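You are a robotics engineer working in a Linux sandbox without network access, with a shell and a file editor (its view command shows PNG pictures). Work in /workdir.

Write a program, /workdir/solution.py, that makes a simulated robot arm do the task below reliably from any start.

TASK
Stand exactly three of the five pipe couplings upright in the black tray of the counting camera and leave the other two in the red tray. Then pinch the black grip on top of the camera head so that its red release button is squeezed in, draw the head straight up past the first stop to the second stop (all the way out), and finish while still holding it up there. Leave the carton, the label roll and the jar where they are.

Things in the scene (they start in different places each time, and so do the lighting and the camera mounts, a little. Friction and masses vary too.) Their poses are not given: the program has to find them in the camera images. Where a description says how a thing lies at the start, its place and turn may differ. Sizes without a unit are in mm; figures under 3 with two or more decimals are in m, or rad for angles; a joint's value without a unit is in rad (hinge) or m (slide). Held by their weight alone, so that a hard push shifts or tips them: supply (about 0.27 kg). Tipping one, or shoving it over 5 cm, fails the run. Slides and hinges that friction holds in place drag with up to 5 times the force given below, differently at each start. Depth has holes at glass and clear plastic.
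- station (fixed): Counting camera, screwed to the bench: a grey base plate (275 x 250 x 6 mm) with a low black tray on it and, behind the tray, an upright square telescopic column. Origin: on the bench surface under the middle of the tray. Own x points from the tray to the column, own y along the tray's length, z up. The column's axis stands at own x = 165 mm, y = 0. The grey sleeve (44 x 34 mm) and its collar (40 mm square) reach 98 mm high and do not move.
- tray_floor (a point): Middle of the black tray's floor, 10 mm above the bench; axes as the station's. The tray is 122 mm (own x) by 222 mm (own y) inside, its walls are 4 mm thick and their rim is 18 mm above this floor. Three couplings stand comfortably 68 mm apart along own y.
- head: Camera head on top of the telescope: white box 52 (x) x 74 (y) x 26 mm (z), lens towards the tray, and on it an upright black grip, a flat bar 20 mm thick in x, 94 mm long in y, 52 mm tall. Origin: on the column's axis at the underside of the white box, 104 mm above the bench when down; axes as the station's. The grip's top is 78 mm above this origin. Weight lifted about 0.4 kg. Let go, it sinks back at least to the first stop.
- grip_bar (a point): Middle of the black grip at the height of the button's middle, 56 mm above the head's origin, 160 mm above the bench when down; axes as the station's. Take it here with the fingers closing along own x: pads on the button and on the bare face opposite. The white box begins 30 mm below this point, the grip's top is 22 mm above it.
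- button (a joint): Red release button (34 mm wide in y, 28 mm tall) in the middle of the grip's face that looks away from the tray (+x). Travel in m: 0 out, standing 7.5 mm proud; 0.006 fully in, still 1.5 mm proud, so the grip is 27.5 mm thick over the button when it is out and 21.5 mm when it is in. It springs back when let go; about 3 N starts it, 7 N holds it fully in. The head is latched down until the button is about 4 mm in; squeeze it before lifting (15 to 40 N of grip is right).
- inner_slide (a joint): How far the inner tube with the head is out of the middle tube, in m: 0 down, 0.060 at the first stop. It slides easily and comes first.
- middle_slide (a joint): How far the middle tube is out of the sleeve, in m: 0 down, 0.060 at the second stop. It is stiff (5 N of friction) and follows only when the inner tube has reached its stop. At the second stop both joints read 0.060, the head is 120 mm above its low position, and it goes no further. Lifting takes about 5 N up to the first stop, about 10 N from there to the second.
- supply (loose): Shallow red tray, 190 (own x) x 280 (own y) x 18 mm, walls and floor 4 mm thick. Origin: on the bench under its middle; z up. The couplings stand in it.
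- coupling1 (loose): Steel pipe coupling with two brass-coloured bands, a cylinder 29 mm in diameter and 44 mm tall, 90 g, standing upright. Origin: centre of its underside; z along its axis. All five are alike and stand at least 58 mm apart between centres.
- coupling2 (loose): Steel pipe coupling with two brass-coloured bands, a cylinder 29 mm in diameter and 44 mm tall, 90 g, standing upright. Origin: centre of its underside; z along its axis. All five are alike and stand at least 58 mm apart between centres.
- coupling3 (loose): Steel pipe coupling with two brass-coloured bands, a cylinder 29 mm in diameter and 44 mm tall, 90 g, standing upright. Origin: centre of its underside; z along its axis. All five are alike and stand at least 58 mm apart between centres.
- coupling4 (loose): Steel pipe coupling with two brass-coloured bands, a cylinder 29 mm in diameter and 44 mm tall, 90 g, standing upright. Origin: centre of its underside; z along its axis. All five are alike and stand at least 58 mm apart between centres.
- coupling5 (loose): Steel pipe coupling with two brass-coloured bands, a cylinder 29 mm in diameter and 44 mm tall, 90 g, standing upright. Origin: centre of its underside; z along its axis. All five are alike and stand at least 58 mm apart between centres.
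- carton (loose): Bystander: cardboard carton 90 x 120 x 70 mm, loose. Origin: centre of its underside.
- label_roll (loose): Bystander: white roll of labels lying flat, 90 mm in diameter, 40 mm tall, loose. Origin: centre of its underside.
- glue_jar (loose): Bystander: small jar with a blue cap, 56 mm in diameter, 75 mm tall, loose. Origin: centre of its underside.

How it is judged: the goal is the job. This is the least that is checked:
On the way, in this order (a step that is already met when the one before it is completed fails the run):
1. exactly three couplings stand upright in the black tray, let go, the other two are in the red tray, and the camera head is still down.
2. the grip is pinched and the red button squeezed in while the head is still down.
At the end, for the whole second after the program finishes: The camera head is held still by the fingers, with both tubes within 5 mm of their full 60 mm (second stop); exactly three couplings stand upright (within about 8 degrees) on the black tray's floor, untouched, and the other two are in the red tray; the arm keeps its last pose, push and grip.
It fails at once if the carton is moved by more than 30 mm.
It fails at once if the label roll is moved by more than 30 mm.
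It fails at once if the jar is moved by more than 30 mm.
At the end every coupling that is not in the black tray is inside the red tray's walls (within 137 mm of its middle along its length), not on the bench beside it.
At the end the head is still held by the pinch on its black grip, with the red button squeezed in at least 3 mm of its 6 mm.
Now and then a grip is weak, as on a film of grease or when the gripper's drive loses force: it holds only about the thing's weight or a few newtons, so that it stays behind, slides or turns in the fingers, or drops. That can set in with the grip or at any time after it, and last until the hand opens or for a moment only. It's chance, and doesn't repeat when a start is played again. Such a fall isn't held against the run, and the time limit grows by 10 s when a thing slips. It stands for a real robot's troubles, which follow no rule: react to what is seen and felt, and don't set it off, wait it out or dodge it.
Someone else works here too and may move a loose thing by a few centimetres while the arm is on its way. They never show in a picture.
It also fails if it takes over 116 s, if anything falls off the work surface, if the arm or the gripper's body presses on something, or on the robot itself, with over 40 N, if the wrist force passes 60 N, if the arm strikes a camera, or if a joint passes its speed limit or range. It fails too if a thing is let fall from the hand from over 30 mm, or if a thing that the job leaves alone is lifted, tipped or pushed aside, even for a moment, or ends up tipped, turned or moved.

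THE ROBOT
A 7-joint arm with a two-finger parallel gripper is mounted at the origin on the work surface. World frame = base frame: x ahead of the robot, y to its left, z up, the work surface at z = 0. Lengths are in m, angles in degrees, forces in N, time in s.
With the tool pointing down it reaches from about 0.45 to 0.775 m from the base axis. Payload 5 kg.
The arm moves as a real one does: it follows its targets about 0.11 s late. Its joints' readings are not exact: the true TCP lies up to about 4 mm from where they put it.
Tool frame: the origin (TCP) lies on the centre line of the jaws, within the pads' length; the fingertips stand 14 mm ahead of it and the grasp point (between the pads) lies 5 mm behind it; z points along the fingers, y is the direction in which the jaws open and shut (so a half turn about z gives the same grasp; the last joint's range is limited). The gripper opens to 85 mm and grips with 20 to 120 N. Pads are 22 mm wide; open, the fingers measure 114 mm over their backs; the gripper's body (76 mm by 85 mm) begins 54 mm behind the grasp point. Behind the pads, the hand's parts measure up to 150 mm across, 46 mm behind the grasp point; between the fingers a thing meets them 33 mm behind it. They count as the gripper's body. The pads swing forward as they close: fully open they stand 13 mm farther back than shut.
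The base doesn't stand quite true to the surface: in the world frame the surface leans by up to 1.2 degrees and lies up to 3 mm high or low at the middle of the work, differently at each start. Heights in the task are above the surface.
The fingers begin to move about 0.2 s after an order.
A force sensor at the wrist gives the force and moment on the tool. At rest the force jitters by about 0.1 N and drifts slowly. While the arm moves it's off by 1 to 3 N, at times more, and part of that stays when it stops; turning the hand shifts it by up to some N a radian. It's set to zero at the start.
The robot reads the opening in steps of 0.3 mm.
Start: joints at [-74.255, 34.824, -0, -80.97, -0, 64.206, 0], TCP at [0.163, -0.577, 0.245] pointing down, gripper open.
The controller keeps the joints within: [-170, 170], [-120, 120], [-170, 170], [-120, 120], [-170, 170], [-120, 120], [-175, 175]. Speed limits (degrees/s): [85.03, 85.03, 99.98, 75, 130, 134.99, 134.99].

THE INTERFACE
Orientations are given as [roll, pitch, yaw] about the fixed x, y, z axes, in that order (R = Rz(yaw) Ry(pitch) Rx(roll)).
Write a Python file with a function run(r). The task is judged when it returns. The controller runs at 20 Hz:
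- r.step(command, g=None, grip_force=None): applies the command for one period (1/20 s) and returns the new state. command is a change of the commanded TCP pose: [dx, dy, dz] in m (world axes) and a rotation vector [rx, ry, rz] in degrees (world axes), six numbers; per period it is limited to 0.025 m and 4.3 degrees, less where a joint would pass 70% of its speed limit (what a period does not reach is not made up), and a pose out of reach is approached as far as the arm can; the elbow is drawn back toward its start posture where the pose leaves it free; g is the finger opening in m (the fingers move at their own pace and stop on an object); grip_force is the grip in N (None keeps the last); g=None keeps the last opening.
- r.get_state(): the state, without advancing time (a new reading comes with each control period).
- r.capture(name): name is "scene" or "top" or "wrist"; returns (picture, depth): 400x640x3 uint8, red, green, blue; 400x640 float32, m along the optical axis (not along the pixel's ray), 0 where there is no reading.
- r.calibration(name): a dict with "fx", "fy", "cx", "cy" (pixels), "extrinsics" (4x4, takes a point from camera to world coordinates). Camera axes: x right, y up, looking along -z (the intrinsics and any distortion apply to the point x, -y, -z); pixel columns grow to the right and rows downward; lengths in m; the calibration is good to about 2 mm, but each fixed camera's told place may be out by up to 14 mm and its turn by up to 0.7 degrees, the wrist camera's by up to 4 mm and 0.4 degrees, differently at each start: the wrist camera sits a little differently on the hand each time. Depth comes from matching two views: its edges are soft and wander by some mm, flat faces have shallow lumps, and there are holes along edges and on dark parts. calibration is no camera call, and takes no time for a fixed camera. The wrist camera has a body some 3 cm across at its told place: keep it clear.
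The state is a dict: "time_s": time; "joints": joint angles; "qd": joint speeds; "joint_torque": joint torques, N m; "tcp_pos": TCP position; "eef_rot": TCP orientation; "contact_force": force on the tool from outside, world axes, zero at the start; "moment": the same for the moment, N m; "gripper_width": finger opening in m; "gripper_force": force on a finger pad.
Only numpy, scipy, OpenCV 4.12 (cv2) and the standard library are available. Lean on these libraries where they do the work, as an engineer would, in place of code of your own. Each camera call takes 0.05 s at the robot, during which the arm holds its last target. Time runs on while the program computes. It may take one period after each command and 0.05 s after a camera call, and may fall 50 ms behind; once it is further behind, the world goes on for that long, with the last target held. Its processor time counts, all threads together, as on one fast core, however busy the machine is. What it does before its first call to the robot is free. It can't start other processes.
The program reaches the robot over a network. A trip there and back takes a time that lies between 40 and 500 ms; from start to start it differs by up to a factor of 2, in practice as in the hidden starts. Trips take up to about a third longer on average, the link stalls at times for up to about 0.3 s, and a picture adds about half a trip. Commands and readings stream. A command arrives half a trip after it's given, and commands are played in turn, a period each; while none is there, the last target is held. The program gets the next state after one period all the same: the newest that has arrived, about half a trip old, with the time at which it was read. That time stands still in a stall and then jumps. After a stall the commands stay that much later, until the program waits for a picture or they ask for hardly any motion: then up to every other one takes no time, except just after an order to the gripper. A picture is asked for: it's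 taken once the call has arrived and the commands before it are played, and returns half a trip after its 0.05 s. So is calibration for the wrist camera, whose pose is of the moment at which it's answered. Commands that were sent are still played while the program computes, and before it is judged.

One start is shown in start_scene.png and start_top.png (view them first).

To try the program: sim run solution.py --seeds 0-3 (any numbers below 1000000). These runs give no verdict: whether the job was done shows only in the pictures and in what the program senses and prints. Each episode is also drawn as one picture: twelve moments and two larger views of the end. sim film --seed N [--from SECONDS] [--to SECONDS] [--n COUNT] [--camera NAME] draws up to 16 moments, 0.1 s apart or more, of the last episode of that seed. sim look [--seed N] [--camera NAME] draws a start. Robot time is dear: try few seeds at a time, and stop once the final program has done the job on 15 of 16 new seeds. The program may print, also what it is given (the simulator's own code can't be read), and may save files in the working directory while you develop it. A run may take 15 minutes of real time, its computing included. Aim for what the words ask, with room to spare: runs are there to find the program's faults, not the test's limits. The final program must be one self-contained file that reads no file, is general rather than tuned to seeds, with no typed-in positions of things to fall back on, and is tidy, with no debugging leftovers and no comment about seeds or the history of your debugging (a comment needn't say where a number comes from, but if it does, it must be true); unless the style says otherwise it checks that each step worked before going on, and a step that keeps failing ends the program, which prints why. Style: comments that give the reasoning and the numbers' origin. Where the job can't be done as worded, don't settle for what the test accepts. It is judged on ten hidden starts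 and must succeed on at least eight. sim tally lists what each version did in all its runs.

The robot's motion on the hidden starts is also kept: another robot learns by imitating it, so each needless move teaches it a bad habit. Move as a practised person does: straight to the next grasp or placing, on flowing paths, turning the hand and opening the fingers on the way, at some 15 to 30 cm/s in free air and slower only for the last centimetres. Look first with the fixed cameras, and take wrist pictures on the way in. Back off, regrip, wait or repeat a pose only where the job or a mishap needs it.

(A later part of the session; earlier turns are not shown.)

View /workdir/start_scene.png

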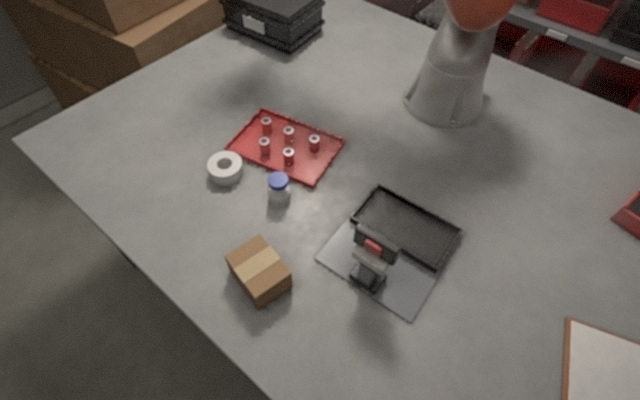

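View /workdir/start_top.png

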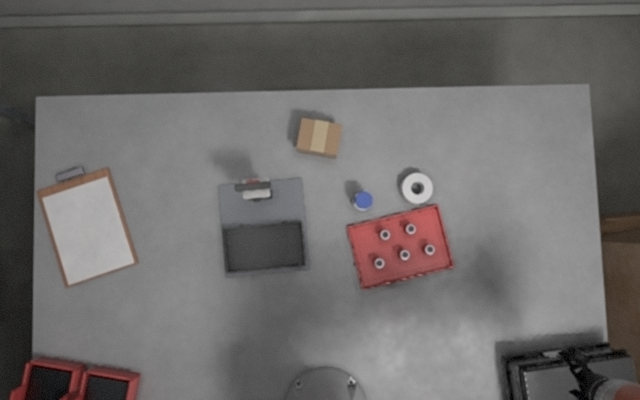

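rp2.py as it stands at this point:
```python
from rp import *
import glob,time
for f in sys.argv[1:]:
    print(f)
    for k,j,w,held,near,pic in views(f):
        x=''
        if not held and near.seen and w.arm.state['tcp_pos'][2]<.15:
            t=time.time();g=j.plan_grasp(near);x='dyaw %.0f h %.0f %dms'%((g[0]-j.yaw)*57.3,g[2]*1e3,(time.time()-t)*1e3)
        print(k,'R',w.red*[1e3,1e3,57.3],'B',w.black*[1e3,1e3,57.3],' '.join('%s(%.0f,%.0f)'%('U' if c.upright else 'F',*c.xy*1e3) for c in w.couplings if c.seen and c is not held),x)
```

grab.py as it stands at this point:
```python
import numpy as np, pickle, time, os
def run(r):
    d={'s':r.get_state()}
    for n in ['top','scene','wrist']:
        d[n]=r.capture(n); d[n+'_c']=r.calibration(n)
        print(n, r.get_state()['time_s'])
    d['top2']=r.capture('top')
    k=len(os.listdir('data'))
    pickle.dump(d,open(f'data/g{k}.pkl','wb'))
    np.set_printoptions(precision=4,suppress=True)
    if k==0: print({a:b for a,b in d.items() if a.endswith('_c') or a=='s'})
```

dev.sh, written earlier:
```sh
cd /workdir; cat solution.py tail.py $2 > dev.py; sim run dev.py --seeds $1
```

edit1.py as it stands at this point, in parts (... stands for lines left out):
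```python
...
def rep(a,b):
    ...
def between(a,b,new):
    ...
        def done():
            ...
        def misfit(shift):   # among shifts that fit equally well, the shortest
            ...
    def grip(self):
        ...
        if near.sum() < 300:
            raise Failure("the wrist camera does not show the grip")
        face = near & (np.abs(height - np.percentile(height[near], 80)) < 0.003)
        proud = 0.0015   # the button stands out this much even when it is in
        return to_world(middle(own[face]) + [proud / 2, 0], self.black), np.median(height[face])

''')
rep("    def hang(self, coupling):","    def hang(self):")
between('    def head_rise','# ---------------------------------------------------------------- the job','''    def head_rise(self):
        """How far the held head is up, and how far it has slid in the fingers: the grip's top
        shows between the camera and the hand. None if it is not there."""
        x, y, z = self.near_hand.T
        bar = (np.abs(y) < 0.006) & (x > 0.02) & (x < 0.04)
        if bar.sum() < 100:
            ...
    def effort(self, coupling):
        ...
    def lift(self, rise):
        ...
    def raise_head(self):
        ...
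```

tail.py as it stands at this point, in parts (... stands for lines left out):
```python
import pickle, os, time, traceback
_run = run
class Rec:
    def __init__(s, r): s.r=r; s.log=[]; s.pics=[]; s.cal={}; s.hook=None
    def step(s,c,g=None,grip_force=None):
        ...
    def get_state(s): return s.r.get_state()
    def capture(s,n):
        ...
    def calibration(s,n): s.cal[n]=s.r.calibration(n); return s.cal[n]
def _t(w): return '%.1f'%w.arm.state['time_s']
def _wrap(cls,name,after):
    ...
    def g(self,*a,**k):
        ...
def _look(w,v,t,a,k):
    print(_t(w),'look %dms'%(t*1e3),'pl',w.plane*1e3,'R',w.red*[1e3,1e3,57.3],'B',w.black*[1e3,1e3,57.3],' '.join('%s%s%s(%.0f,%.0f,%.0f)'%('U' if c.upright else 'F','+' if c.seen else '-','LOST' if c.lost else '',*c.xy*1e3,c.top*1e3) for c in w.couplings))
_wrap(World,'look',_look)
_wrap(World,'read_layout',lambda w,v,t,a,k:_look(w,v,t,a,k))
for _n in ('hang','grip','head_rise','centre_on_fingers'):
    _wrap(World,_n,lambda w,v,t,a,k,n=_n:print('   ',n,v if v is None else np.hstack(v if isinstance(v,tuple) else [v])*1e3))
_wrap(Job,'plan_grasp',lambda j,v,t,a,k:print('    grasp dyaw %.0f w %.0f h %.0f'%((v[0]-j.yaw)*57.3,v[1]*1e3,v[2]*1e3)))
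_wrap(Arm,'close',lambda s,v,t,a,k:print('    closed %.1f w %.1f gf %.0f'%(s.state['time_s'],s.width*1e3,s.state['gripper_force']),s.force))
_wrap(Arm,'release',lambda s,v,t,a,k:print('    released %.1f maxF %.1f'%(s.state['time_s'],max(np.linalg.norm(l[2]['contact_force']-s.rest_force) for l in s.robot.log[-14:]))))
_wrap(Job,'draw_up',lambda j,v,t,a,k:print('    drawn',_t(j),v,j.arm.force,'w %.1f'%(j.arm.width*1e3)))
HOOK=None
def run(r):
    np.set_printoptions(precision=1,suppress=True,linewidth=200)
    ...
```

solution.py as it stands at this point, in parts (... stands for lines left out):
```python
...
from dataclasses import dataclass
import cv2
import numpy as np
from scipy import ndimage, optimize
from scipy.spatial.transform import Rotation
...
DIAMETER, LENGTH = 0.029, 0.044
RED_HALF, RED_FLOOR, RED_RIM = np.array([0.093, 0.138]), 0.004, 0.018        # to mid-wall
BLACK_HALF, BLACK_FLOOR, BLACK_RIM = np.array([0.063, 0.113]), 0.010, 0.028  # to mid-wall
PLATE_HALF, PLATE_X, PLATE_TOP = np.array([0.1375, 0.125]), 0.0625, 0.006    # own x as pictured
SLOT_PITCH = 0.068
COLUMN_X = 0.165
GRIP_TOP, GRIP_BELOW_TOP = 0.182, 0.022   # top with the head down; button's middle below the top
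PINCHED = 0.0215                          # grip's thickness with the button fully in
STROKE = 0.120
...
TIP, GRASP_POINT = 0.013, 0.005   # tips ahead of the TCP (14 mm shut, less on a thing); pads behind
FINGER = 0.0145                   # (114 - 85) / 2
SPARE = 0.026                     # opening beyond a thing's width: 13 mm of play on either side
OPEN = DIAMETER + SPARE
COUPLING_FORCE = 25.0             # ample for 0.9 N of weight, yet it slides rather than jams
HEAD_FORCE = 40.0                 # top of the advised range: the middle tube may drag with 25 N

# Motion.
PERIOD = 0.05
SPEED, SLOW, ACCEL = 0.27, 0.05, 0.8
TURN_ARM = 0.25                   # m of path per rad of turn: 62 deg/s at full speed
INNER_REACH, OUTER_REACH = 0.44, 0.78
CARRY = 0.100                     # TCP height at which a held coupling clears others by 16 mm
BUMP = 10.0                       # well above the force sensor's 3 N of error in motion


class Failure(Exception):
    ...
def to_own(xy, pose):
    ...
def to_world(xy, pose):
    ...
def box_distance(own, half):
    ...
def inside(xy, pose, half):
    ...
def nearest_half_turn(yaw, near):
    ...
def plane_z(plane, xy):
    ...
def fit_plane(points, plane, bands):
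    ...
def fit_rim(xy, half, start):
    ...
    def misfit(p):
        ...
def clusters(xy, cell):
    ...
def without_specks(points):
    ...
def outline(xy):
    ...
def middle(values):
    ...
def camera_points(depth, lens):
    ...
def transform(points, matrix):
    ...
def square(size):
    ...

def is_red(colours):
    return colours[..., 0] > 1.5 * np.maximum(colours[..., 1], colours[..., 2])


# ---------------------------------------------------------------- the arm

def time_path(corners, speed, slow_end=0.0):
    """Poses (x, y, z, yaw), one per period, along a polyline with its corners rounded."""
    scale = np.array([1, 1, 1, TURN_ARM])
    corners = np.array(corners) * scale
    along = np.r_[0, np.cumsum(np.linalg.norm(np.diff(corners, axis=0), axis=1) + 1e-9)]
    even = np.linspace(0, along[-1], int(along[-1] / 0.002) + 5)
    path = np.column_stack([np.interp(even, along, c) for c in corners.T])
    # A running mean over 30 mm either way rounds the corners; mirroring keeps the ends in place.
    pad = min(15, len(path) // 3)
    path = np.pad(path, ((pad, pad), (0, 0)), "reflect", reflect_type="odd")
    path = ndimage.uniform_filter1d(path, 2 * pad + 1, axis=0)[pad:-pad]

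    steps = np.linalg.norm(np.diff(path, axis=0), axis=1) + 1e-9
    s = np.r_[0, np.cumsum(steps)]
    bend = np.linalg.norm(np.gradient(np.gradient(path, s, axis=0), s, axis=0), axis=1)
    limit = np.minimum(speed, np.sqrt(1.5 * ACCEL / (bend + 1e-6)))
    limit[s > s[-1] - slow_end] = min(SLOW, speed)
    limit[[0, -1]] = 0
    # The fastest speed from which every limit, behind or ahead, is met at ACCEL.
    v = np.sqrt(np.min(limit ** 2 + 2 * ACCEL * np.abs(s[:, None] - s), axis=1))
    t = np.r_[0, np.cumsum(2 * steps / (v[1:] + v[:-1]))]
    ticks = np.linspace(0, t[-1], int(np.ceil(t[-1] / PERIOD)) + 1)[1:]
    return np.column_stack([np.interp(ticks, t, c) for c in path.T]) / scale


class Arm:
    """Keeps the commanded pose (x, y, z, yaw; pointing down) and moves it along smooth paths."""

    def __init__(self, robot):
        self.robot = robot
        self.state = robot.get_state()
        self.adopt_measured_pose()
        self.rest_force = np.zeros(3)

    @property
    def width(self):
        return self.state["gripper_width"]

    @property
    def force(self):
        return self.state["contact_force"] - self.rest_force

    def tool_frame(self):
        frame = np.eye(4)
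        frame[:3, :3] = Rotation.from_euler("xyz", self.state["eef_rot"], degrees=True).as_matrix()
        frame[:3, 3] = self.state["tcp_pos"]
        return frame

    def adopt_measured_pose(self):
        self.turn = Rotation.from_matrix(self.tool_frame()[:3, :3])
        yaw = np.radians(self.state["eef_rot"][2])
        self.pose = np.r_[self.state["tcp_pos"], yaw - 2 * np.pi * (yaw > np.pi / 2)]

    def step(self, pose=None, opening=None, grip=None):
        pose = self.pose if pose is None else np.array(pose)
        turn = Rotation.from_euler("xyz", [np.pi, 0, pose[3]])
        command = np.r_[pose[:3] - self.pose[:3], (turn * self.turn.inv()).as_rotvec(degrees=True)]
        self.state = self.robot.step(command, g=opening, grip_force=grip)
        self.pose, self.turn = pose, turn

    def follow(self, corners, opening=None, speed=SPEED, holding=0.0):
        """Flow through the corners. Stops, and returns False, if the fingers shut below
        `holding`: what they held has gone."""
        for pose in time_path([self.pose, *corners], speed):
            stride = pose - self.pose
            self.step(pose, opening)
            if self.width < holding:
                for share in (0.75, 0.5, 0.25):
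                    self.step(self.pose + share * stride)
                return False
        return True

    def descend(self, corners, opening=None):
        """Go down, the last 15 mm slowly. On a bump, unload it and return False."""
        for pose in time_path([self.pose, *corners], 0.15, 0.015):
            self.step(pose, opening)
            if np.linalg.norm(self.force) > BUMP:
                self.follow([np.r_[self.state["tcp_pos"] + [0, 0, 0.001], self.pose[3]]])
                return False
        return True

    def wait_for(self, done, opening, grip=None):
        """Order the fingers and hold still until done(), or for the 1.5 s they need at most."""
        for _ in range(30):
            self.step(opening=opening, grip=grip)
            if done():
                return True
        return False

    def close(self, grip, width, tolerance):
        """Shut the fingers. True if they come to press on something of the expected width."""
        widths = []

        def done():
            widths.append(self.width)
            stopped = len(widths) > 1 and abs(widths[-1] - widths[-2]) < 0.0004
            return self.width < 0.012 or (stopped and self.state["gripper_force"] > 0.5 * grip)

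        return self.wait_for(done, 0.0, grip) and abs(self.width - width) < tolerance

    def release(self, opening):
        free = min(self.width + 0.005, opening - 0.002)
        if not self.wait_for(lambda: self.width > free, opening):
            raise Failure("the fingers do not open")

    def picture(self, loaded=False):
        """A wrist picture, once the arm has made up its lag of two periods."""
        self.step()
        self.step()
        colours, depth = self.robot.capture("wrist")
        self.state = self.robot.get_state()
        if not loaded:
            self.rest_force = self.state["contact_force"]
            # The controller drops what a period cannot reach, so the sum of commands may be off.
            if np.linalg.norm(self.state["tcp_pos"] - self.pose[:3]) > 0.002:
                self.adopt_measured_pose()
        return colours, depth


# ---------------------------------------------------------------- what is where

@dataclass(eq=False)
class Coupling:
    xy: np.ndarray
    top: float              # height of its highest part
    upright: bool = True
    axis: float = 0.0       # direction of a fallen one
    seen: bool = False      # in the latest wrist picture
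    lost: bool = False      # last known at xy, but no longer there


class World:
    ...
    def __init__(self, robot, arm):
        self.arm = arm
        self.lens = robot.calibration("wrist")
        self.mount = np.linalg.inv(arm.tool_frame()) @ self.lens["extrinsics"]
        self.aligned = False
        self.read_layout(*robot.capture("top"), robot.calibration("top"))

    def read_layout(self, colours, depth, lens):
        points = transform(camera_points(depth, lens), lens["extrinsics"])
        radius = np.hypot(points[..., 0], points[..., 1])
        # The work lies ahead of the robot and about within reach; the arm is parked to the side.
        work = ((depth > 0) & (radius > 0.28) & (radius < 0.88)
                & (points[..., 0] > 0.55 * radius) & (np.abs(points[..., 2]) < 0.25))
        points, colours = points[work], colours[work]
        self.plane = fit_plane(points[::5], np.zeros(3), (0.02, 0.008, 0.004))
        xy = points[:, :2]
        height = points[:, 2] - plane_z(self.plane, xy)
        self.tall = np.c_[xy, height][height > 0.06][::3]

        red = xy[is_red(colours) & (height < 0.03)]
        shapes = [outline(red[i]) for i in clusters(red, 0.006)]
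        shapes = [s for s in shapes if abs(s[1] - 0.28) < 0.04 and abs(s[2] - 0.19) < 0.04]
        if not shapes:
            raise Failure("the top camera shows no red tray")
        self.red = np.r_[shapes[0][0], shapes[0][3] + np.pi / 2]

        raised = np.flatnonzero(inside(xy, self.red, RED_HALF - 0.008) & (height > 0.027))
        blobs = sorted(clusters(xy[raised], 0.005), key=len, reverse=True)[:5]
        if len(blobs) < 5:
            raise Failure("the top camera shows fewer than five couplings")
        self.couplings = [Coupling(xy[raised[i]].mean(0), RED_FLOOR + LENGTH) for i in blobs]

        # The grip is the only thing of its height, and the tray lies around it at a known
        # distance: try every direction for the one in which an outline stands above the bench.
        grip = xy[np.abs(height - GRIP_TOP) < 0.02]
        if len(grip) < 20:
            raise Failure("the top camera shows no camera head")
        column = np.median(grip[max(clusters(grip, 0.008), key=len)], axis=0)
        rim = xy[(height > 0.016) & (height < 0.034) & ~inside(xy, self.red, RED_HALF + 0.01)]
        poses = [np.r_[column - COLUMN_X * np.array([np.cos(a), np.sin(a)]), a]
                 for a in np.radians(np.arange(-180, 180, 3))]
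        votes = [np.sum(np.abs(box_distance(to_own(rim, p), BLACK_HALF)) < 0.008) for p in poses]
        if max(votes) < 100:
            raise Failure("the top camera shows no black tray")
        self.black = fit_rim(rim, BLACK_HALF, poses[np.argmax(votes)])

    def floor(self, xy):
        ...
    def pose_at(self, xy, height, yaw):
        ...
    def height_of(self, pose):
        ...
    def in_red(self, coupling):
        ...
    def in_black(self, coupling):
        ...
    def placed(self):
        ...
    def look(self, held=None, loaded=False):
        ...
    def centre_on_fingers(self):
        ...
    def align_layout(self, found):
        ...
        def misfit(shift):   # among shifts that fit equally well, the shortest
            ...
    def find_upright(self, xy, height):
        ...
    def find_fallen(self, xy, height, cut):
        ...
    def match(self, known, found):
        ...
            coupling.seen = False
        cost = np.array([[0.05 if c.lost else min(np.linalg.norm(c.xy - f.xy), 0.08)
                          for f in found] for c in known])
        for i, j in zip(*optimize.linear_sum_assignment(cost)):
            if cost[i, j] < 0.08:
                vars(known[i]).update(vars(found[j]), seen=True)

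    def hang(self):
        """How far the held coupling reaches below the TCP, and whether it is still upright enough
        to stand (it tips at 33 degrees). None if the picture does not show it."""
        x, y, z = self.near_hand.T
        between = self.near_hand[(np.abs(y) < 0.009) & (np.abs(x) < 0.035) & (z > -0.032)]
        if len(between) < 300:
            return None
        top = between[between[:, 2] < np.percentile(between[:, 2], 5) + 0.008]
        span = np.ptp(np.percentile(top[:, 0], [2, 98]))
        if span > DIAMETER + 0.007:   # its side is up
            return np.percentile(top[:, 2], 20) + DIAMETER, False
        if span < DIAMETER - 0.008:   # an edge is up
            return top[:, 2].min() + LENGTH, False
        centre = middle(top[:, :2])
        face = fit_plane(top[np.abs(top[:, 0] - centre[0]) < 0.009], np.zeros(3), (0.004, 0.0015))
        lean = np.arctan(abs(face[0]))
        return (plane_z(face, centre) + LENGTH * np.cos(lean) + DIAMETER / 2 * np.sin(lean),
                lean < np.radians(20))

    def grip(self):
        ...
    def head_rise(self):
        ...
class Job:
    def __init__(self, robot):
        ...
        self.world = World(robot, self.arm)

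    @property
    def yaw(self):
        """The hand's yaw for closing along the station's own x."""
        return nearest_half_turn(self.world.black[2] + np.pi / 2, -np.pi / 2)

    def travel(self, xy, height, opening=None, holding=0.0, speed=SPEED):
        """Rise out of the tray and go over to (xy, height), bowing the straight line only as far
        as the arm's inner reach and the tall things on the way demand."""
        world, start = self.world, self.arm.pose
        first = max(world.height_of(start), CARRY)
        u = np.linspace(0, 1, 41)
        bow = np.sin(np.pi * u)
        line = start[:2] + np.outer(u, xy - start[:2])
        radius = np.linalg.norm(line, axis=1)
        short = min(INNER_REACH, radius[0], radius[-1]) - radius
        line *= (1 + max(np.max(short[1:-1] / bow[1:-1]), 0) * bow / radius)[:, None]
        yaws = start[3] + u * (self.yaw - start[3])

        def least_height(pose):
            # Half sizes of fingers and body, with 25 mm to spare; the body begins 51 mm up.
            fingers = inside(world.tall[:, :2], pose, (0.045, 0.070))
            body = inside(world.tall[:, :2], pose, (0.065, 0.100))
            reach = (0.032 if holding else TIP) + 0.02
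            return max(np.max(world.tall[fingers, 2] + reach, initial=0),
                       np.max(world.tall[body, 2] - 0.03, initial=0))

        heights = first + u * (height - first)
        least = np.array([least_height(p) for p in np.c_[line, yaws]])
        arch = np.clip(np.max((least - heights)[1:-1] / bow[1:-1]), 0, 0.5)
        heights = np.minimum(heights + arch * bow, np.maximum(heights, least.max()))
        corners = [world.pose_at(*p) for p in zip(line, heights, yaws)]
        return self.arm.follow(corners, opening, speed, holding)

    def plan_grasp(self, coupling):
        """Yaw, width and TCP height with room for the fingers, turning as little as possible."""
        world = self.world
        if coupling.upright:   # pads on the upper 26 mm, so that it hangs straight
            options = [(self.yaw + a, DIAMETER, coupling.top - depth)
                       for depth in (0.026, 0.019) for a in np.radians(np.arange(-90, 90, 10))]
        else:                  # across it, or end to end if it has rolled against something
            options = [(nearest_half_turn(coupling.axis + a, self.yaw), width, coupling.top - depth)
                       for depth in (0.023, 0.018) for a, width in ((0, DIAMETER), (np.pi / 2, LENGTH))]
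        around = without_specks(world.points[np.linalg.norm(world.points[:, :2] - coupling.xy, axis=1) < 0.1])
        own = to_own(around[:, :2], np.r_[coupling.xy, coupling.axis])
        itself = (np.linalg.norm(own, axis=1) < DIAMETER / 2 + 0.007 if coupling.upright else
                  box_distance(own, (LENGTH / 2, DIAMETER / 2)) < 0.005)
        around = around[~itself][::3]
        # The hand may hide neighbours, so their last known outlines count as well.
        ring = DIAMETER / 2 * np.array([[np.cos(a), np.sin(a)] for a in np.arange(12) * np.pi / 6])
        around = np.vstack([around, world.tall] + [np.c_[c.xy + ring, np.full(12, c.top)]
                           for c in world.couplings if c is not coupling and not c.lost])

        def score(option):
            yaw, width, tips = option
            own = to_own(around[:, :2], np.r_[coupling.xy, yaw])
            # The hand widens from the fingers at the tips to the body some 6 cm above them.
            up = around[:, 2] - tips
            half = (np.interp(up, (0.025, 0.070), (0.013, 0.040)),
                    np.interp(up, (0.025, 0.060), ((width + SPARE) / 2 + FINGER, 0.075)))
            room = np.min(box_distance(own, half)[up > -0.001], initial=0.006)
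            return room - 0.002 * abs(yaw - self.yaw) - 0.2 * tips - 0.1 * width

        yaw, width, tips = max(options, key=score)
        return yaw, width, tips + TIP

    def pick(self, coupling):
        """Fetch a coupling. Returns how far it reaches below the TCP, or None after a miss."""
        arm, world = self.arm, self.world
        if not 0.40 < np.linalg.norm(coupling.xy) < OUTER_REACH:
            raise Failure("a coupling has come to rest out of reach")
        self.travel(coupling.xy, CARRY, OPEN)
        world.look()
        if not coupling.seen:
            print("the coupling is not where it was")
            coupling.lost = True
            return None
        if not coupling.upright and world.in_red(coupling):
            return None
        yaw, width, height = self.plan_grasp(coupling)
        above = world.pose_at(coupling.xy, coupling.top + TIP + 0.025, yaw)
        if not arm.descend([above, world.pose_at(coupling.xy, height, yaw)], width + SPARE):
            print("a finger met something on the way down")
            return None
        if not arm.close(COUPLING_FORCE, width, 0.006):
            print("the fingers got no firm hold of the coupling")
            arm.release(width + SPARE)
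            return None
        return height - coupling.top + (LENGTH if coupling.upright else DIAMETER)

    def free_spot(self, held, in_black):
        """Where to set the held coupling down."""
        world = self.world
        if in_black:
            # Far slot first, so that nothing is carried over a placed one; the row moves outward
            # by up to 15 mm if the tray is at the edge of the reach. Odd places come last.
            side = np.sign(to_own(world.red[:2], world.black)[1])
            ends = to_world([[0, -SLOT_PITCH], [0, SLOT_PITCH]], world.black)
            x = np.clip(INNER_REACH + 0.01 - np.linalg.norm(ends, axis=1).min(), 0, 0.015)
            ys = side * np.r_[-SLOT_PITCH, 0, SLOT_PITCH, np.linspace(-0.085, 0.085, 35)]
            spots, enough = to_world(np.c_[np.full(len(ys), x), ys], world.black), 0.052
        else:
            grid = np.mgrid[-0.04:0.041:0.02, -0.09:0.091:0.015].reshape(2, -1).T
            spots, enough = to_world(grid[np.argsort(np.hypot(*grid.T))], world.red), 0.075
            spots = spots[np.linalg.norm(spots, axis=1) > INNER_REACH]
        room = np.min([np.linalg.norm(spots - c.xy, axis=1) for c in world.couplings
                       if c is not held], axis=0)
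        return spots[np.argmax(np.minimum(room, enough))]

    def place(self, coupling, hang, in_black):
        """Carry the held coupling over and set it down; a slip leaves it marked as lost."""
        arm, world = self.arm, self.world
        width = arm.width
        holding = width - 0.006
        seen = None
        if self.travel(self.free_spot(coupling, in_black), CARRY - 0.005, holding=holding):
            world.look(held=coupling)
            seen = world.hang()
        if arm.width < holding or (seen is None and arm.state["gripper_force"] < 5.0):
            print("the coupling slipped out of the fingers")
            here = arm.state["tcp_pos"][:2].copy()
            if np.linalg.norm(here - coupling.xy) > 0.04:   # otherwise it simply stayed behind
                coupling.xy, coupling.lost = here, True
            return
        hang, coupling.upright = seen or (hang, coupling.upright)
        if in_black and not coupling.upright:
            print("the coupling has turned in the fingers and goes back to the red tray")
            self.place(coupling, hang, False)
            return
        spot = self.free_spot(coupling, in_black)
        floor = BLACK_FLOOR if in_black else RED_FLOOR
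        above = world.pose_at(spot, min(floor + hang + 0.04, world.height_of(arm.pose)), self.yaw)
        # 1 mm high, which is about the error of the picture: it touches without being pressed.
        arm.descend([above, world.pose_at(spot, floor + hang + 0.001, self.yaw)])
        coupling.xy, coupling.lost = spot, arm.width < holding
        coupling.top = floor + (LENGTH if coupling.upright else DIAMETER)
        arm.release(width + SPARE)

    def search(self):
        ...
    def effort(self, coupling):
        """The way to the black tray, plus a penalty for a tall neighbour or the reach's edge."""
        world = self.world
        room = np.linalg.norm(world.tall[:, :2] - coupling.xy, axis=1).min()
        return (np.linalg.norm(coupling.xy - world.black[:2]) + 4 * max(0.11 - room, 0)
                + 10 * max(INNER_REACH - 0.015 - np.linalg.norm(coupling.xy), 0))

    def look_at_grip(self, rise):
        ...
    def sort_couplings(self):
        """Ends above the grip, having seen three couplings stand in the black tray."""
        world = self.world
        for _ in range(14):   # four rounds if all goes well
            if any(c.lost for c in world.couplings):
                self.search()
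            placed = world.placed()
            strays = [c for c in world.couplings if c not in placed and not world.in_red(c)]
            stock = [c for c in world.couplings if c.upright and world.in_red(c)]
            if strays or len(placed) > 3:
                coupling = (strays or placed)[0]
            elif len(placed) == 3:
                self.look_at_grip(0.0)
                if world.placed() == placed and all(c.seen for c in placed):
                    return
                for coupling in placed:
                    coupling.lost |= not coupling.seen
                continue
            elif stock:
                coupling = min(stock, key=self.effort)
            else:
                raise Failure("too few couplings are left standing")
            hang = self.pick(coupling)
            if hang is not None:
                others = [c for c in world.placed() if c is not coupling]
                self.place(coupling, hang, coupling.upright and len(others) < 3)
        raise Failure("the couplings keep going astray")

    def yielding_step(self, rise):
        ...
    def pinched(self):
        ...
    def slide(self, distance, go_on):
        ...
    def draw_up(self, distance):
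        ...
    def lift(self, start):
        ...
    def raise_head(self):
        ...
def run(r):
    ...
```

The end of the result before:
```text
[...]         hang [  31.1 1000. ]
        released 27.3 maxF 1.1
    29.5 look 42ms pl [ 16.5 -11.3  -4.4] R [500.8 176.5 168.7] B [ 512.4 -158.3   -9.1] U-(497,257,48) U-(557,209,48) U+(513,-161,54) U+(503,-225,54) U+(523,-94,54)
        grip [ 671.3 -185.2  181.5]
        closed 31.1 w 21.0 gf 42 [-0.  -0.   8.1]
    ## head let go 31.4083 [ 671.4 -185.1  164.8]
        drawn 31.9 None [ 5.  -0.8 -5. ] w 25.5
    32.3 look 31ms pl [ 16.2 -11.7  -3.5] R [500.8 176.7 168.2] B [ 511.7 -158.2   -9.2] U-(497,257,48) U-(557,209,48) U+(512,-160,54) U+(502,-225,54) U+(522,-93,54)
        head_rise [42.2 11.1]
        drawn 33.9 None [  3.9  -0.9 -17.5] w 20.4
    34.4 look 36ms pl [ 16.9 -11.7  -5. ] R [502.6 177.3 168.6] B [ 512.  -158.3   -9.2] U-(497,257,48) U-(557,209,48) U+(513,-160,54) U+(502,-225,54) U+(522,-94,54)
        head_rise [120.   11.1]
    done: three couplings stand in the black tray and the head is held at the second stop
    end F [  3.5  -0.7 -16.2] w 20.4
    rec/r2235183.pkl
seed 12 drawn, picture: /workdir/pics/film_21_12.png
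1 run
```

```bash
cd /workdir; sim film --seed 11 --from 5.6 --to 11.6 --n 16 --camera wrist; ls -t pics | head -2
```

```text
picture: /workdir/pics/part_0_11.png
part_0_11.png
film_21_12.png
```

View /workdir/pics/part_0_11.png

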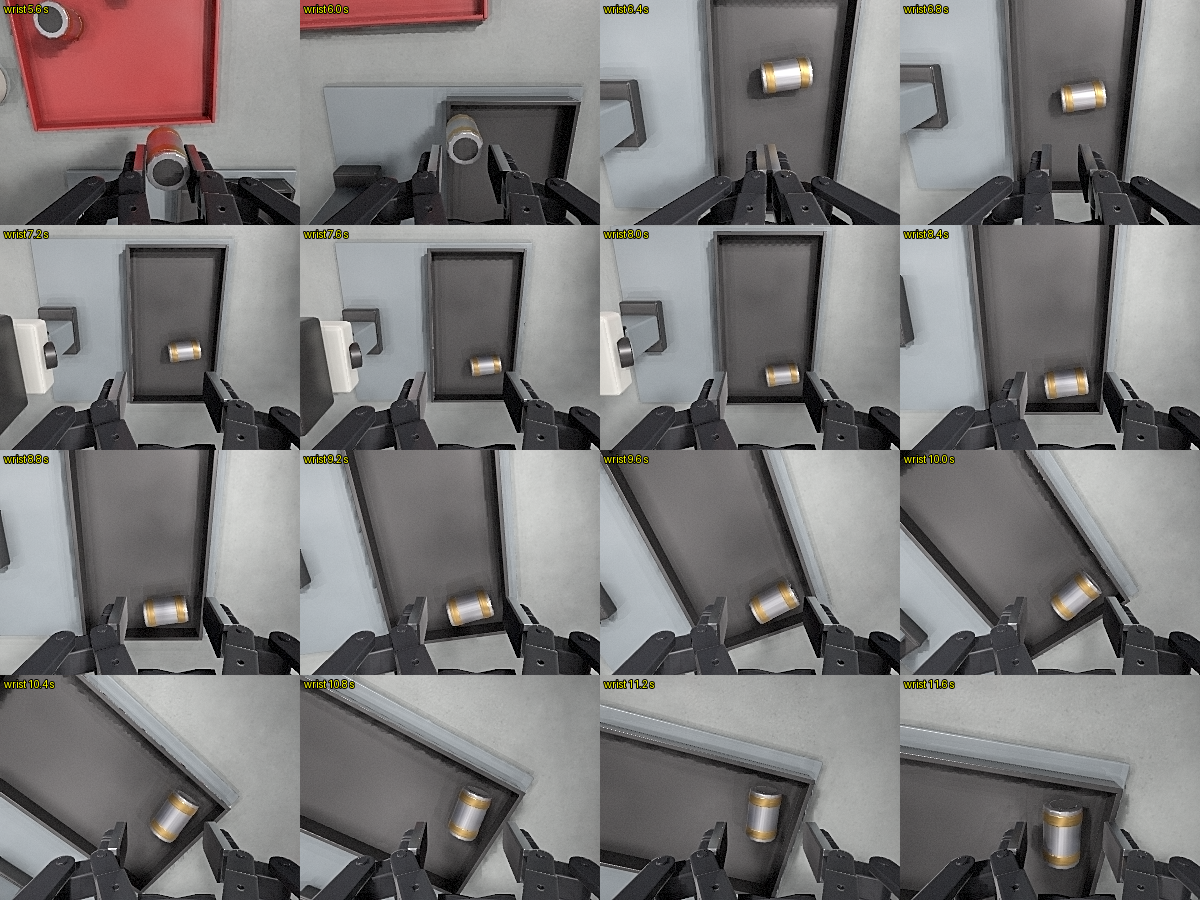

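```bash
cd /workdir; cat eh.py > edit5.py; cat >> edit5.py <<'E'
rep("    lost: bool = False      # last known at xy, but no longer there\n","    lost: bool = False      # last known at xy, but no longer there\n    misses: int = 0         # tries on which the hand could not get at it\n")
rep("    def hang(self):","    def hang(self, coupling):")
rep("seen = world.hang()","seen = world.hang(coupling)")
rep("        if span > DIAMETER + 0.007:   # its side is up","        if not coupling.upright or span > DIAMETER + 0.007:   # its side is up")
rep("    def hang(self, coupling):",'''    def obstacles(self, coupling):
        """Points (x, y, height) around a coupling. The hand hides some of them in the picture,
        so the rims and the other couplings are put in from their known shapes."""
        points = self.points[np.linalg.norm(self.points[:, :2] - coupling.xy, axis=1) < 0.12]
        own = to_own(points[:, :2], np.r_[coupling.xy, coupling.axis])
        keep = (np.linalg.norm(own, axis=1) > DIAMETER / 2 + 0.007 if coupling.upright else
                box_distance(own, (LENGTH / 2, DIAMETER / 2)) > 0.005)
        shapes = [self.tall]
        for pose, half, rim in ((self.red, RED_HALF, RED_RIM), (self.black, BLACK_HALF, BLACK_RIM)):
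            keep &= ((np.abs(box_distance(to_own(points[:, :2], pose), half)) > 0.008)
                     | (points[:, 2] > rim + 0.004))
            corners = (half - 0.002) * np.array([[1, 1], [1, -1], [-1, -1], [-1, 1]])
            walls = np.linspace(corners, np.roll(corners, 1, axis=0), 60).reshape(-1, 2)
            shapes.append(np.c_[to_world(walls, pose), np.full(len(walls), rim)])
        turn = np.arange(12) * np.pi / 6
        ring = DIAMETER / 2 * np.c_[np.cos(turn), np.sin(turn)]
        shapes += [np.c_[c.xy + ring, np.full(len(ring), c.top)]
                   for c in self.couplings if c is not coupling and not c.lost]
        return np.vstack([without_specks(points[keep])[::3], *shapes])

    def hang(self, coupling):''')
rep("def travel(self, xy, height, opening=None, holding=0.0, speed=SPEED):","def travel(self, xy, height, opening=None, holding=0.0, speed=SPEED, yaw=None):")
rep("start[3] + u * (self.yaw - start[3])","start[3] + u * ((self.yaw if yaw is None else yaw) - start[3])")
rep('''        heights = first + u * (height - first)
        least = np.array([least_height(p) for p in np.c_[line, yaws]])
''','''        least = np.array([least_height(p) for p in np.c_[line, yaws]])
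        first = max(world.height_of(start), CARRY, least[0])
        heights = first + u * (max(height, least[-1]) - first)
''')
rep("        first = max(world.height_of(start), CARRY)\n","")
between("    def plan_grasp","    def free_spot",'''    def plan_grasp(self, coupling):
        """Yaw, width, TCP height and clearance of the grasp that has room and turns least."""
        if coupling.upright:   # pads on the upper 26 mm, so that it hangs straight
            options = [(self.yaw + a, DIAMETER, depth)
                       for depth in (0.026, 0.017) for a in np.radians(np.arange(-90, 90, 10))]
        else:                  # across it or end to end; against a wall, by the ends above the rim
            across, along = (nearest_half_turn(coupling.axis + a, self.yaw) for a in (0, np.pi / 2))
            options = [(across, DIAMETER, 0.020), (along, LENGTH, 0.020), (along, LENGTH, 0.009)]
        around = self.world.obstacles(coupling)

        def room(yaw, width, depth):
            # The hand widens from the fingers to its body, and higher still comes the camera.
            up = around[:, 2] - (coupling.top - depth)
            half = (np.interp(up, (0.025, 0.070, 0.115, 0.120), (0.013, 0.040, 0.040, 0.090)),
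                    np.interp(up, (0.025, 0.060), ((width + SPARE) / 2 + FINGER, 0.075)))
            own = to_own(around[:, :2], np.r_[coupling.xy, yaw])
            return np.min(box_distance(own, half)[up > -0.001], initial=0.006)

        yaw, width, depth = max(options, key=lambda o: room(*o) - 0.001 * abs(o[0] - self.yaw)
                                + 0.2 * o[2])
        return yaw, width, coupling.top - depth + TIP, room(yaw, width, depth)

    def approach(self, coupling):
        """Go above a coupling and see it there. A fallen one may still be rolling, so it has to
        show in the same place twice. Returns the grasp, or None."""
        world, yaw = self.world, None
        for count in range(10):
            before = coupling.xy
            if not 0.40 < np.linalg.norm(before) < OUTER_REACH:
                raise Failure("a coupling is out of reach")
            self.travel(before, CARRY, OPEN, yaw=yaw)
            world.look()
            if not coupling.seen:
                print("the coupling is not where it was")
                coupling.lost = True
                return None
            if not coupling.upright and world.in_red(coupling):
                return None   # it may lie there as one of the two spares
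            grasp = self.plan_grasp(coupling)
            if coupling.upright or (count and np.linalg.norm(coupling.xy - before) < 0.0015):
                return grasp
            yaw = grasp[0]
        return None

    def pick(self, coupling):
        """Fetch a coupling. Returns how far it reaches below the TCP, or None after a miss."""
        arm, world = self.arm, self.world
        grasp = self.approach(coupling)
        if grasp is None:
            return None
        yaw, width, height, room = grasp
        if room < 0.001:
            print("there is no room for the hand around the coupling")
            coupling.misses += 1
            return None
        above = world.pose_at(coupling.xy, coupling.top + TIP + 0.025, yaw)
        # The arm is stiff and the force is reported late: only at a creep is a bump harmless.
        corners = [above, world.pose_at(coupling.xy, height, yaw)]
        if not arm.descend(corners, width + SPARE, creep=room < 0.004):
            print("a finger met something on the way down")
            coupling.misses += 1
            return None
        if not arm.close(COUPLING_FORCE, width, 0.006):
            print("the fingers got no firm hold of the coupling")
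            arm.release(width + SPARE)
            return None
        return height - coupling.top + (LENGTH if coupling.upright else DIAMETER)

''')
rep("def time_path(corners, speed, slow_end=0.0):","def time_path(corners, speed, slow_end=0.0, slow=SLOW):")
rep("min(SLOW, speed)","slow")
between("    def descend(","            self.step(pose, opening)\n            if np.linalg.norm",'''    def descend(self, corners, opening=None, creep=False):
        """Go down, the last part slowly. On a bump, unload it and return False."""
        ending = (0.025, CREEP) if creep else (0.015, SLOW)
        for pose in time_path([self.pose, *corners], 0.15, *ending):
''')
rep("SPEED, SLOW, ACCEL = 0.27, 0.05, 0.8","SPEED, LADEN, SLOW, CREEP = 0.27, 0.23, 0.05, 0.006   # m/s\nACCEL = 0.8")
rep("CARRY - 0.005, holding=holding):","CARRY - 0.005, holding=holding, speed=LADEN):")
between("            spots, enough = to_world(np.c_","    def place(",'''            spots = to_world(np.c_[np.full(len(ys), x), ys], world.black)
        else:
            grid = np.mgrid[-0.03:0.031:0.015, -0.084:0.085:0.012].reshape(2, -1).T
            spots = to_world(grid[np.argsort(np.hypot(*grid.T))], world.red)
            spots = spots[np.linalg.norm(spots, axis=1) > INNER_REACH - 0.015]
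        # The first spot at which the opened fingers and their load clear every other coupling.
        half = (LENGTH / 2, (LENGTH + SPARE) / 2 + FINGER)
        room = np.min([box_distance(to_own(spots, np.r_[c.xy, self.yaw]), half)
                       for c in world.couplings if c is not held], axis=0)
        return spots[np.argmax(np.minimum(room, DIAMETER))]

''')
rep("min(floor + hang + 0.04,","min(floor + hang + 0.05,")
rep('''plus a penalty for a tall neighbour or the reach's edge."""''','''plus penalties for a tall neighbour, the edge of the reach
        and earlier misses."""''')
rep("np.linalg.norm(coupling.xy), 0))","np.linalg.norm(coupling.xy), 0) + coupling.misses)")
rep("            hang = self.pick(coupling)\n",'''            if coupling.misses >= 3:
                raise Failure("the hand cannot get at a coupling")
            hang = self.pick(coupling)
''')
open('solution.py','w').write(s)
E
python3 edit5.py; sed -i "s/h %.0f'%((v\[0\]-j.yaw)\*57.3,v\[1\]\*1e3,v\[2\]\*1e3)/h %.0f room %.1f'%((v[0]-j.yaw)*57.3,v[1]*1e3,v[2]*1e3,v[3]*1e3)/" tail.py
python3 rp2.py rec/*.pkl | grep -o "dyaw.* h [0-9]*" | sort | uniq -c
(cat fault.py; echo "DROPS={1:18};HEAD=22;HEADLEN=14") > f1.py; (cat fault.py; echo "DROPS={2:15};HEAD=30;HEADLEN=6") > f2.py
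bash dev.sh 11-11 f1.py | cut -c1-230; bash dev.sh 13-13 f2.py | cut -c1-230
```

```text
     27 dyaw 0 h 35
      7 dyaw 0 h 36
      2 dyaw 0 h 41
seed 11: ran (52.27 s, 0.17 s of it while the program computed)
  peaks (forces smoothed over 0.04 s; joint_speed as a share of its limit): {'wrist_N': 17.32, 'joint_speed': 0.63}
  printed:
    0.0 look 21ms pl [-0.3 -6.9 -9.6] R [ 492.4 -182.3  169.6] B [439.6 166.6 -13.4] U-(523,-224,48) U-(455,-255,48) U-(483,-92,48) U-(463,-178,48) U-(542,-148,48)
        centre_on_fingers [1.6]
    3.3 look 34ms pl [ 3.  -5.6 -5.9] R [ 506.6 -176.5  169.6] B [454.8 169.  -13.4] U-(539,-221,48) U-(470,-252,48) U+(498,-90,49) U+(480,-175,49) U+(557,-148,49)
        grasp dyaw 0 w 29 h 36 room 6.0
        closed 4.7 w 27.3 gf 26 [-0.9  0.2  5.5]
    ## drop injected 5.575 [495.  -46.7  96.4]
    the coupling slipped out of the fingers
    7.4 look 37ms pl [ 3.5 -4.6 -6.3] R [ 506.6 -176.5  169.6] B [456.6 169.1 -13.2] U-(539,-221,48) U-(470,-252,48) F+(407,123,39) U-(480,-175,49) U-(557,-148,49)
    8.6 look 29ms pl [ 4.2 -4.4 -7.7] R [ 506.6 -176.5  169.6] B [457.2 169.6 -13.7] U-(539,-221,48) U-(470,-252,48) F+(400,125,39) U-(480,-175,49) U-(557,-148,49)
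        grasp dyaw -87 w 44 h 43 room 6.0
    10.7 look 35ms pl [ 12.8  -0.4 -11. ] R [ 510.8 -177.3  169.2] B [461.3 164.4 -13.6] U-(539,-221,48) U-(470,-252,48) F+(403,120,39) U-(480,-175,49) U-(557,-148,49)
        grasp dyaw -86 w 44 h 43 room 6.0
    11.3 look 31ms pl [ 12.8  -0.3 -11. ] R [ 512.1 -177.5  169.4] B [461.3 164.4 -13.2] U-(539,-221,48) U-(470,-252,48) F+(404,119,39) U-(480,-175,49) U-(557,-148,49)
        grasp dyaw -88 w 44 h 43 room 6.0
        closed 12.6 w 43.0 gf 26 [-1.3 -1.2  8.7]
    15.5 look 40ms pl [ 3.4 -5.1 -5.7] R [ 507.  -177.1  169.7] B [461.3 164.4 -13.2] U-(539,-221,48) U-(470,-252,48) F+(404,119,39) U+(480,-176,49) U+(557,-148,49)
        hang [34.1  0. ]
        released 16.6 maxF 1.9
    18.0 look 34ms pl [ 2.7 -5.7 -5.5] R [ 505.8 -176.9  169.5] B [461.3 164.4 -13.2] U+(537,-223,49) U+(469,-252,49) F+(490,-91,33) U+(479,-177,49) U-(557,-148,49)
        grasp dyaw 0 w 29 h 36 room 6.0
        closed 19.4 w 27.3 gf 26 [-1.   0.3  5.5]
    22.1 look 37ms pl [ 4.4 -4.8 -6.9] R [ 505.8 -176.9  169.5] B [457.1 165.4 -13.5] U-(537,-223,49) U-(469,-252,49) F-(490,-91,33) U+(479,-177,49) U-(557,-148,49)
        hang [  31.2 1000. ]
        released 23.2 maxF 1.8
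    25.9 look 56ms pl [ 2.7 -6.1 -5.3] R [ 506.8 -176.4  169.4] B [457.1 165.4 -13.5] U+(539,-224,49) U+(470,-254,49) F-(490,-91,33) U-(473,232,54) U+(557,-151,48)
        grasp dyaw 0 w 29 h 36 room 6.0
        closed 27.4 w 27.3 gf 26 [-0.6  0.3  4. ]
    30.1 look 40ms pl [ 4.2 -4.8 -6.9] R [ 506.8 -176.4  169.4] B [457.8 170.7 -13.3] U+(539,-224,49) U-(470,-254,49) F-(490,-91,33) U+(472,233,54) U-(557,-151,48)
        hang [  30.8 1000. ]
        released 31.2 maxF 1.7
    33.5 look 44ms pl [ 3.1 -6.2 -5.6] R [ 507.2 -177.9  169.5] B [457.8 170.7 -13.3] U-(458,171,54) U-(470,-254,49) F-(490,-91,33) U-(472,233,54) U+(558,-150,49)
        grasp dyaw 0 w 29 h 36 room 6.0
        closed 34.9 w 27.3 gf 26 [-0.7  0.1  4. ]
    37.1 look 37ms pl [ 4.  -4.7 -6.9] R [ 507.2 -177.9  169.5] B [457.  169.6 -13.4] U+(456,172,55) U-(470,-254,49) F-(490,-91,33) U-(472,233,54) U+(558,-150,49)
        hang [  30.9 1000. ]
        released 38.2 maxF 1.8
    40.3 look 51ms pl [ 3.7 -5.3 -5.7] R [ 507.2 -177.9  169.5] B [458.1 169.1 -13.3] U+(458,171,54) U-(470,-254,49) F-(490,-91,33) U+(473,231,54) U+(443,104,54)
        grip [617.2 129.3 182.2]
        closed 41.9 w 21.0 gf 43 [ 2.3 -1.   6.5]
    ## head let go 42.875 [617.2 129.4 202.8]
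        drawn 43.2 None [  3.    0.1 -15.1] w 21.5
    43.6 look 42ms pl [ 3.7 -5.6 -4.9] R [ 507.2 -177.9  169.5] B [457.3 169.  -13.4] U+(458,171,55) U-(470,-254,49) F-(490,-91,33) U+(472,232,54) U+(442,104,54)
        head_rise [77.2 17.1]
    the hold on the grip failed
        released 44.7 maxF 5.5
    45.7 look 40ms pl [ 3.6 -5.6 -5.5] R [ 507.2 -177.9  169.5] B [457.  169.1 -13.5] U+(457,171,54) U-(470,-254,49) F-(490,-91,33) U+(472,232,55) U+(441,104,54)
        grip [616.  129.5 234.8]
        closed 47.2 w 21.0 gf 43 [ 5.3 -1.3 -0.5]
        drawn 49.3 None [  3.6  -0.6 -15.8] w 21.0
    49.6 look 48ms pl [ 4.3 -5.2 -6.5] R [ 507.2 -177.9  169.5] B [457.2 169.2 -13.4] U+(457,171,55) U-(470,-254,49) F-(490,-91,33) U+(472,231,54) U+(442,104,55)
        head_rise [120.5   1.2]
    done: three couplings stand in the black tray and the head is held at the second stop
    end F [ 2.1 -0.6 -5.9] w 21.0
    rec/r2247752.pkl
seed 11 drawn, picture: /workdir/pics/film_22_11.png
1 run
seed 13: ran (3.35 s)
  peaks (forces smoothed over 0.04 s; joint_speed as a share of its limit): {'wrist_N': 0.04, 'joint_speed': 0.0}
  printed:
    stopped: the top camera shows no red tray
    end F [ 0.   0.  -0.1] w 85.5
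    rec/r2248266.pkl
seed 13 drawn, picture: /workdir/pics/film_23_13.png
1 run
```

```bash
cd /workdir; python3 - <<'E'
import pickle,numpy as np,cv2,solution as S
d=pickle.load(open('rec/r2248266.pkl','rb'));im,dp=d['pics'][0][1]
m=S.is_red(im)
cv2.imwrite('pics/s.png',cv2.resize(np.hstack([im[100:330,150:500,::-1],np.dstack([m[100:330,150:500]*255]*3).astype(np.uint8)]),None,fx=2,fy=2))
f=im.astype(float);r=f[...,0]/np.maximum(f[...,1:].max(-1),1);print(np.histogram(r[100:330,150:500],np.arange(.9,2.6,.1)))
E
```

View /workdir/pics/s.png

```text
(array([68127,  4753,  1604,   360,   648,  1157,   852,   772,   968,
         856,    83,    13,     0,     0,     0,     0]), array([0.9, 1. , 1.1, 1.2, 1.3, 1.4, 1.5, 1.6, 1.7, 1.8, 1.9, 2. , 2.1,
       2.2, 2.3, 2.4, 2.5]))
```

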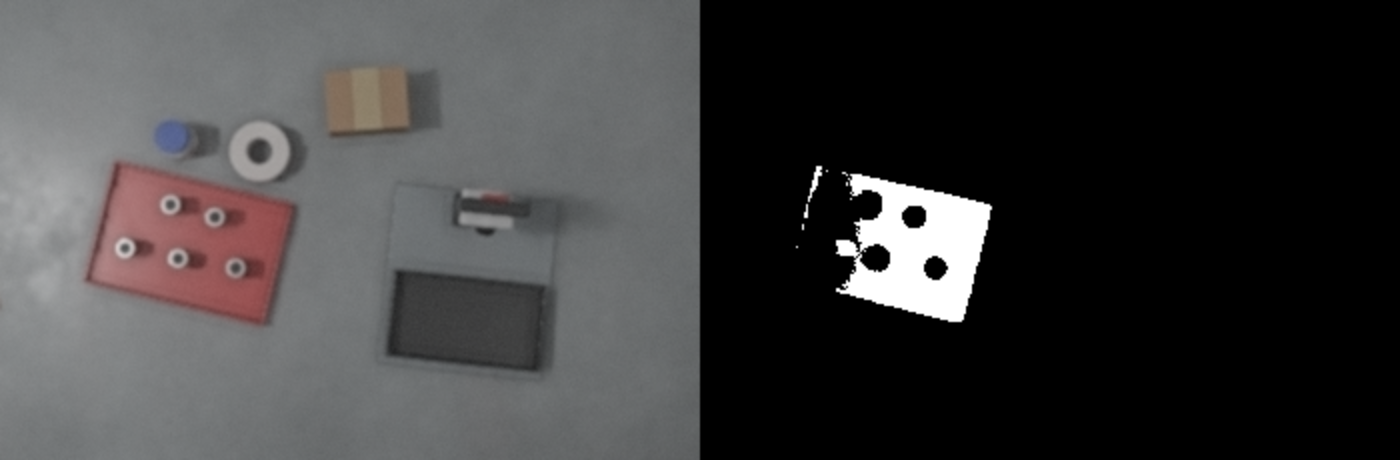

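```bash
cd /workdir; cat eh.py > edit6.py; cat >> edit6.py <<'E'
rep('''    return colours[..., 0] > 1.5 * np.maximum(colours[..., 1], colours[..., 2])''',
'''    """By differences, which glare leaves as they are; cardboard has far more green than blue."""
    r, g, b = colours.astype(np.int16).T
    return (r - np.maximum(g, b) > 20) & (r - g > 2 * (g - b))''')
rep('''        self.read_layout(*robot.capture("top"), robot.calibration("top"))
''','''        try:
            self.read_layout(*robot.capture("top"), robot.calibration("top"))
        except Failure:   # glare that blinds one fixed camera does not reach the other
            self.read_layout(*robot.capture("scene"), robot.calibration("scene"))
''')
s=s.replace('"the top camera shows','"the fixed cameras show')
open('solution.py','w').write(s)
E
python3 edit6.py; cat > grab.py <<'E'
import pickle, time
def run(r):
    d={'s':r.get_state()}
    for n in ['top','scene']:
        d[n]=r.capture(n); d[n+'_c']=r.calibration(n)
    pickle.dump(d,open('data/h%d.pkl'%int(time.time()*1000%1e8),'wb'))
E
sim run grab.py --seeds 100-123 | tail -1
cat > t3.py <<'E'
import pickle,numpy as np,solution as S,glob
np.set_printoptions(precision=0,suppress=True,linewidth=200)
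D=[pickle.load(open(f,'rb')) for f in sorted(glob.glob('data/[gh]*.pkl'))]
d=pickle.load(open('rec/r2248266.pkl','rb'));D.append(dict(top=d['pics'][0][1],top_c=d['cal']['top']))
for d in D:
    o=[]
    for n in ('top','scene'):
        if n not in d: continue
        w=S.World.__new__(S.World)
        try:
            w.read_layout(*d[n],d[n+'_c']);c=S.to_own(np.array([c.xy for c in w.couplings]),w.red)
            o+=[w.red*[1e3,1e3,57.3],w.black*[1e3,1e3,57.3],abs(c).max(0)*1e3,round(min(np.linalg.norm(k.xy) for k in w.couplings)*1e3)]
        except S.Failure as e: o.append(e)
    print(*o)
E
python3 t3.py;  python3 rp2.py rec/r2228*.pkl | cut -c1-62 | awk 'NR%3==0'
```

```text
24 run
[ 521. -206.  186.] [425. 166. -14.] [38. 81.] 505 [ 498. -212.  186.] [414. 161. -15.] [54. 83.] 497
[494. 252. 178.] [ 408. -142.   13.] [46. 75.] 496 [500. 228. 178.] [ 427. -163.   13.] [62. 78.] 506
[ 445. -170.  170.] [454. 181. -13.] [50. 80.] 449 [ 441. -183.  172.] [452. 174. -12.] [58. 87.] 457
[ 530. -144.  167.] [522. 196. -13.] [46. 84.] 523 [ 505. -139.  167.] [507. 203. -11.] [60. 88.] 510
[468. 145. 170.] [ 415. -200.    3.] [47. 83.] 430 [464. 152. 171.] [ 424. -190.    3.] [62. 86.] 440
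[ 481. -255.  175.] [498. 234.  -4.] [42. 87.] 487 [ 486. -256.  175.] [512. 241.  -3.] [54. 93.] 504
[516. 188. 190.] [ 402. -193.   -8.] [41. 83.] 513 [500. 195. 189.] [ 390. -184.   -8.] [52. 82.] 509
[534. 155. 166.] [ 423. -142.   -8.] [46. 83.] 502 [529. 142. 168.] [ 432. -154.   -6.] [56. 89.] 510
[ 504. -170.  182.] [465. 261.  -5.] [44. 83.] 481 [ 480. -183.  185.] [448. 251.  -6.] [57. 88.] 466
[497. 196. 176.] [ 449. -142.    2.] [47. 80.] 479 [494. 196. 177.] [ 460. -139.    3.] [60. 85.] 488
[453. 263. 185.] [ 442. -224.    9.] [41. 83.] 471 [443. 223. 185.] [ 438. -260.   10.] [51. 85.] 458
[ 493. -202.  192.] [484. 185. -12.] [51. 88.] 467 [ 495. -183.  191.] [495. 205. -14.] [61. 91.] 474
[ 507. -235.  194.] [435. 163.   7.] [52. 80.] 492 [ 511. -234.  196.] [445. 170.   6.] [62. 81.] 503
[ 478. -120.  178.] [509. 221. -10.] [42. 86.] 457 [ 488. -130.  177.] [526. 218. -11.] [50. 95.] 475
[ 482. -187.  180.] [432. 279.  -1.] [45. 82.] 469 [ 457. -218.  183.] [408. 251.   0.] [53. 92.] 460
[475. 161. 171.] [ 456. -176.   -1.] [42. 79.] 440 [464. 159. 172.] [ 458. -176.   -1.] [51. 85.] 442
[484. 229. 186.] [ 459. -125.    1.] [46. 82.] 487 [500. 229. 185.] [ 482. -124.   -0.] [59. 80.] 515
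[ 510. -192.  193.] [487. 157.   3.] [49. 89.] 478 [ 501. -179.  193.] [481. 170.   4.] [57. 90.] 475
[ 425. -277.  191.] [434. 212.  -5.] [48. 86.] 431 the fixed cameras show no red tray
[502. 215. 180.] [ 484. -196.   -5.] [36. 80.] 504 [501. 248. 180.] [ 489. -161.   -5.] [51. 82.] 523
[ 432. -174.  174.] [434. 207. -14.] [41. 88.] 427 [ 431. -201.  174.] [443. 184. -14.] [50. 97.] 444
[488. 154. 180.] [ 433. -236.    6.] [47. 88.] 465 [494. 178. 181.] [ 443. -209.    6.] [54. 90.] 481
[ 471. -223.  170.] [405. 209.   2.] [38. 81.] 487 [ 446. -235.  171.] [387. 200.   3.] [49. 91.] 473
[502. 216. 178.] [ 476. -154.   10.] [43. 85.] 489 [508. 193. 177.] [ 493. -176.    9.] [52. 90.] 500
[ 465. -207.  181.] [424. 191.  14.] [44. 86.] 457 [ 464. -227.  182.] [427. 175.  13.] [55. 93.] 468
[461. 168. 192.] [ 405. -182.   -9.] [48. 84.] 464 [446. 155. 193.] [ 402. -192.   -9.] [59. 85.] 459
[ 428. -202.  176.] [438. 215.  -4.] [42. 84.] 424 [ 420. -219.  176.] [434. 199.  -4.] [53. 88.] 429
[ 430. -208.  166.] [531. 165. -10.] [46. 83.] 438 [ 415. -234.  167.] [527. 141. -10.] [57. 89.] 445
[ 444. -152.  177.] [505. 181.   4.] [44. 83.] 426 [ 437. -147.  177.] [506. 187.   4.] [53. 84.] 427
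[ 437. -254.  168.] [498. 135.  -9.] [47. 82.] 464 [ 448. -250.  168.] [514. 142.  -8.] [53. 88.] 476
[ 458. -218.  177.] [437. 205.   2.] [47. 87.] 455 [ 456. -202.  177.] [443. 226.   2.] [57. 92.] 456
[477. 138. 174.] [ 398. -181.   -8.] [39. 81.] 455 [460. 126. 173.] [ 383. -192.   -9.] [49. 87.] 443
[551. 258. 166.] [ 428. -158.   -7.] [47. 82.] 542
2 R [495.1 152.6 192.1] B [ 506.5 -155.7    8.4]  
5 R [494.9 152.9 192.2] B [ 507.  -157.     8.2] U(475,153) U(
8 R [494.5 149.9 192.2] B [ 508.6 -156.3    8. ] U(500,-91) U(
2 R [ 476.1 -199.9  176.6] B [481.5 178.6   8.3]  
5 R [ 475.2 -201.   176.6] B [481.2 177.7   8.2] U(449,-196) U
8 R [ 475.2 -201.   176.6] B [481.6 178.5   8.2] U(491,113) U(
2 R [516.  188.6 189.4] B [ 400.1 -191.5   -7.6]  
5 R [516.1 190.2 189.3] B [ 400.3 -191.5   -7.5] U(492,183) U(
8 R [516.1 190.2 189.3] B [ 401.5 -191.6   -7.6] U(427,-128) U
2 R [ 419.4 -244.5  189.6] B [526.3 174.   -9.7]  
5 R [ 419.4 -243.8  189.7] B [525.5 174.1  -9.8] U(474,-280) U
8 R [ 419.4 -243.8  189.7] B [526.4 172.8  -9.6] U(528,174) U(
```

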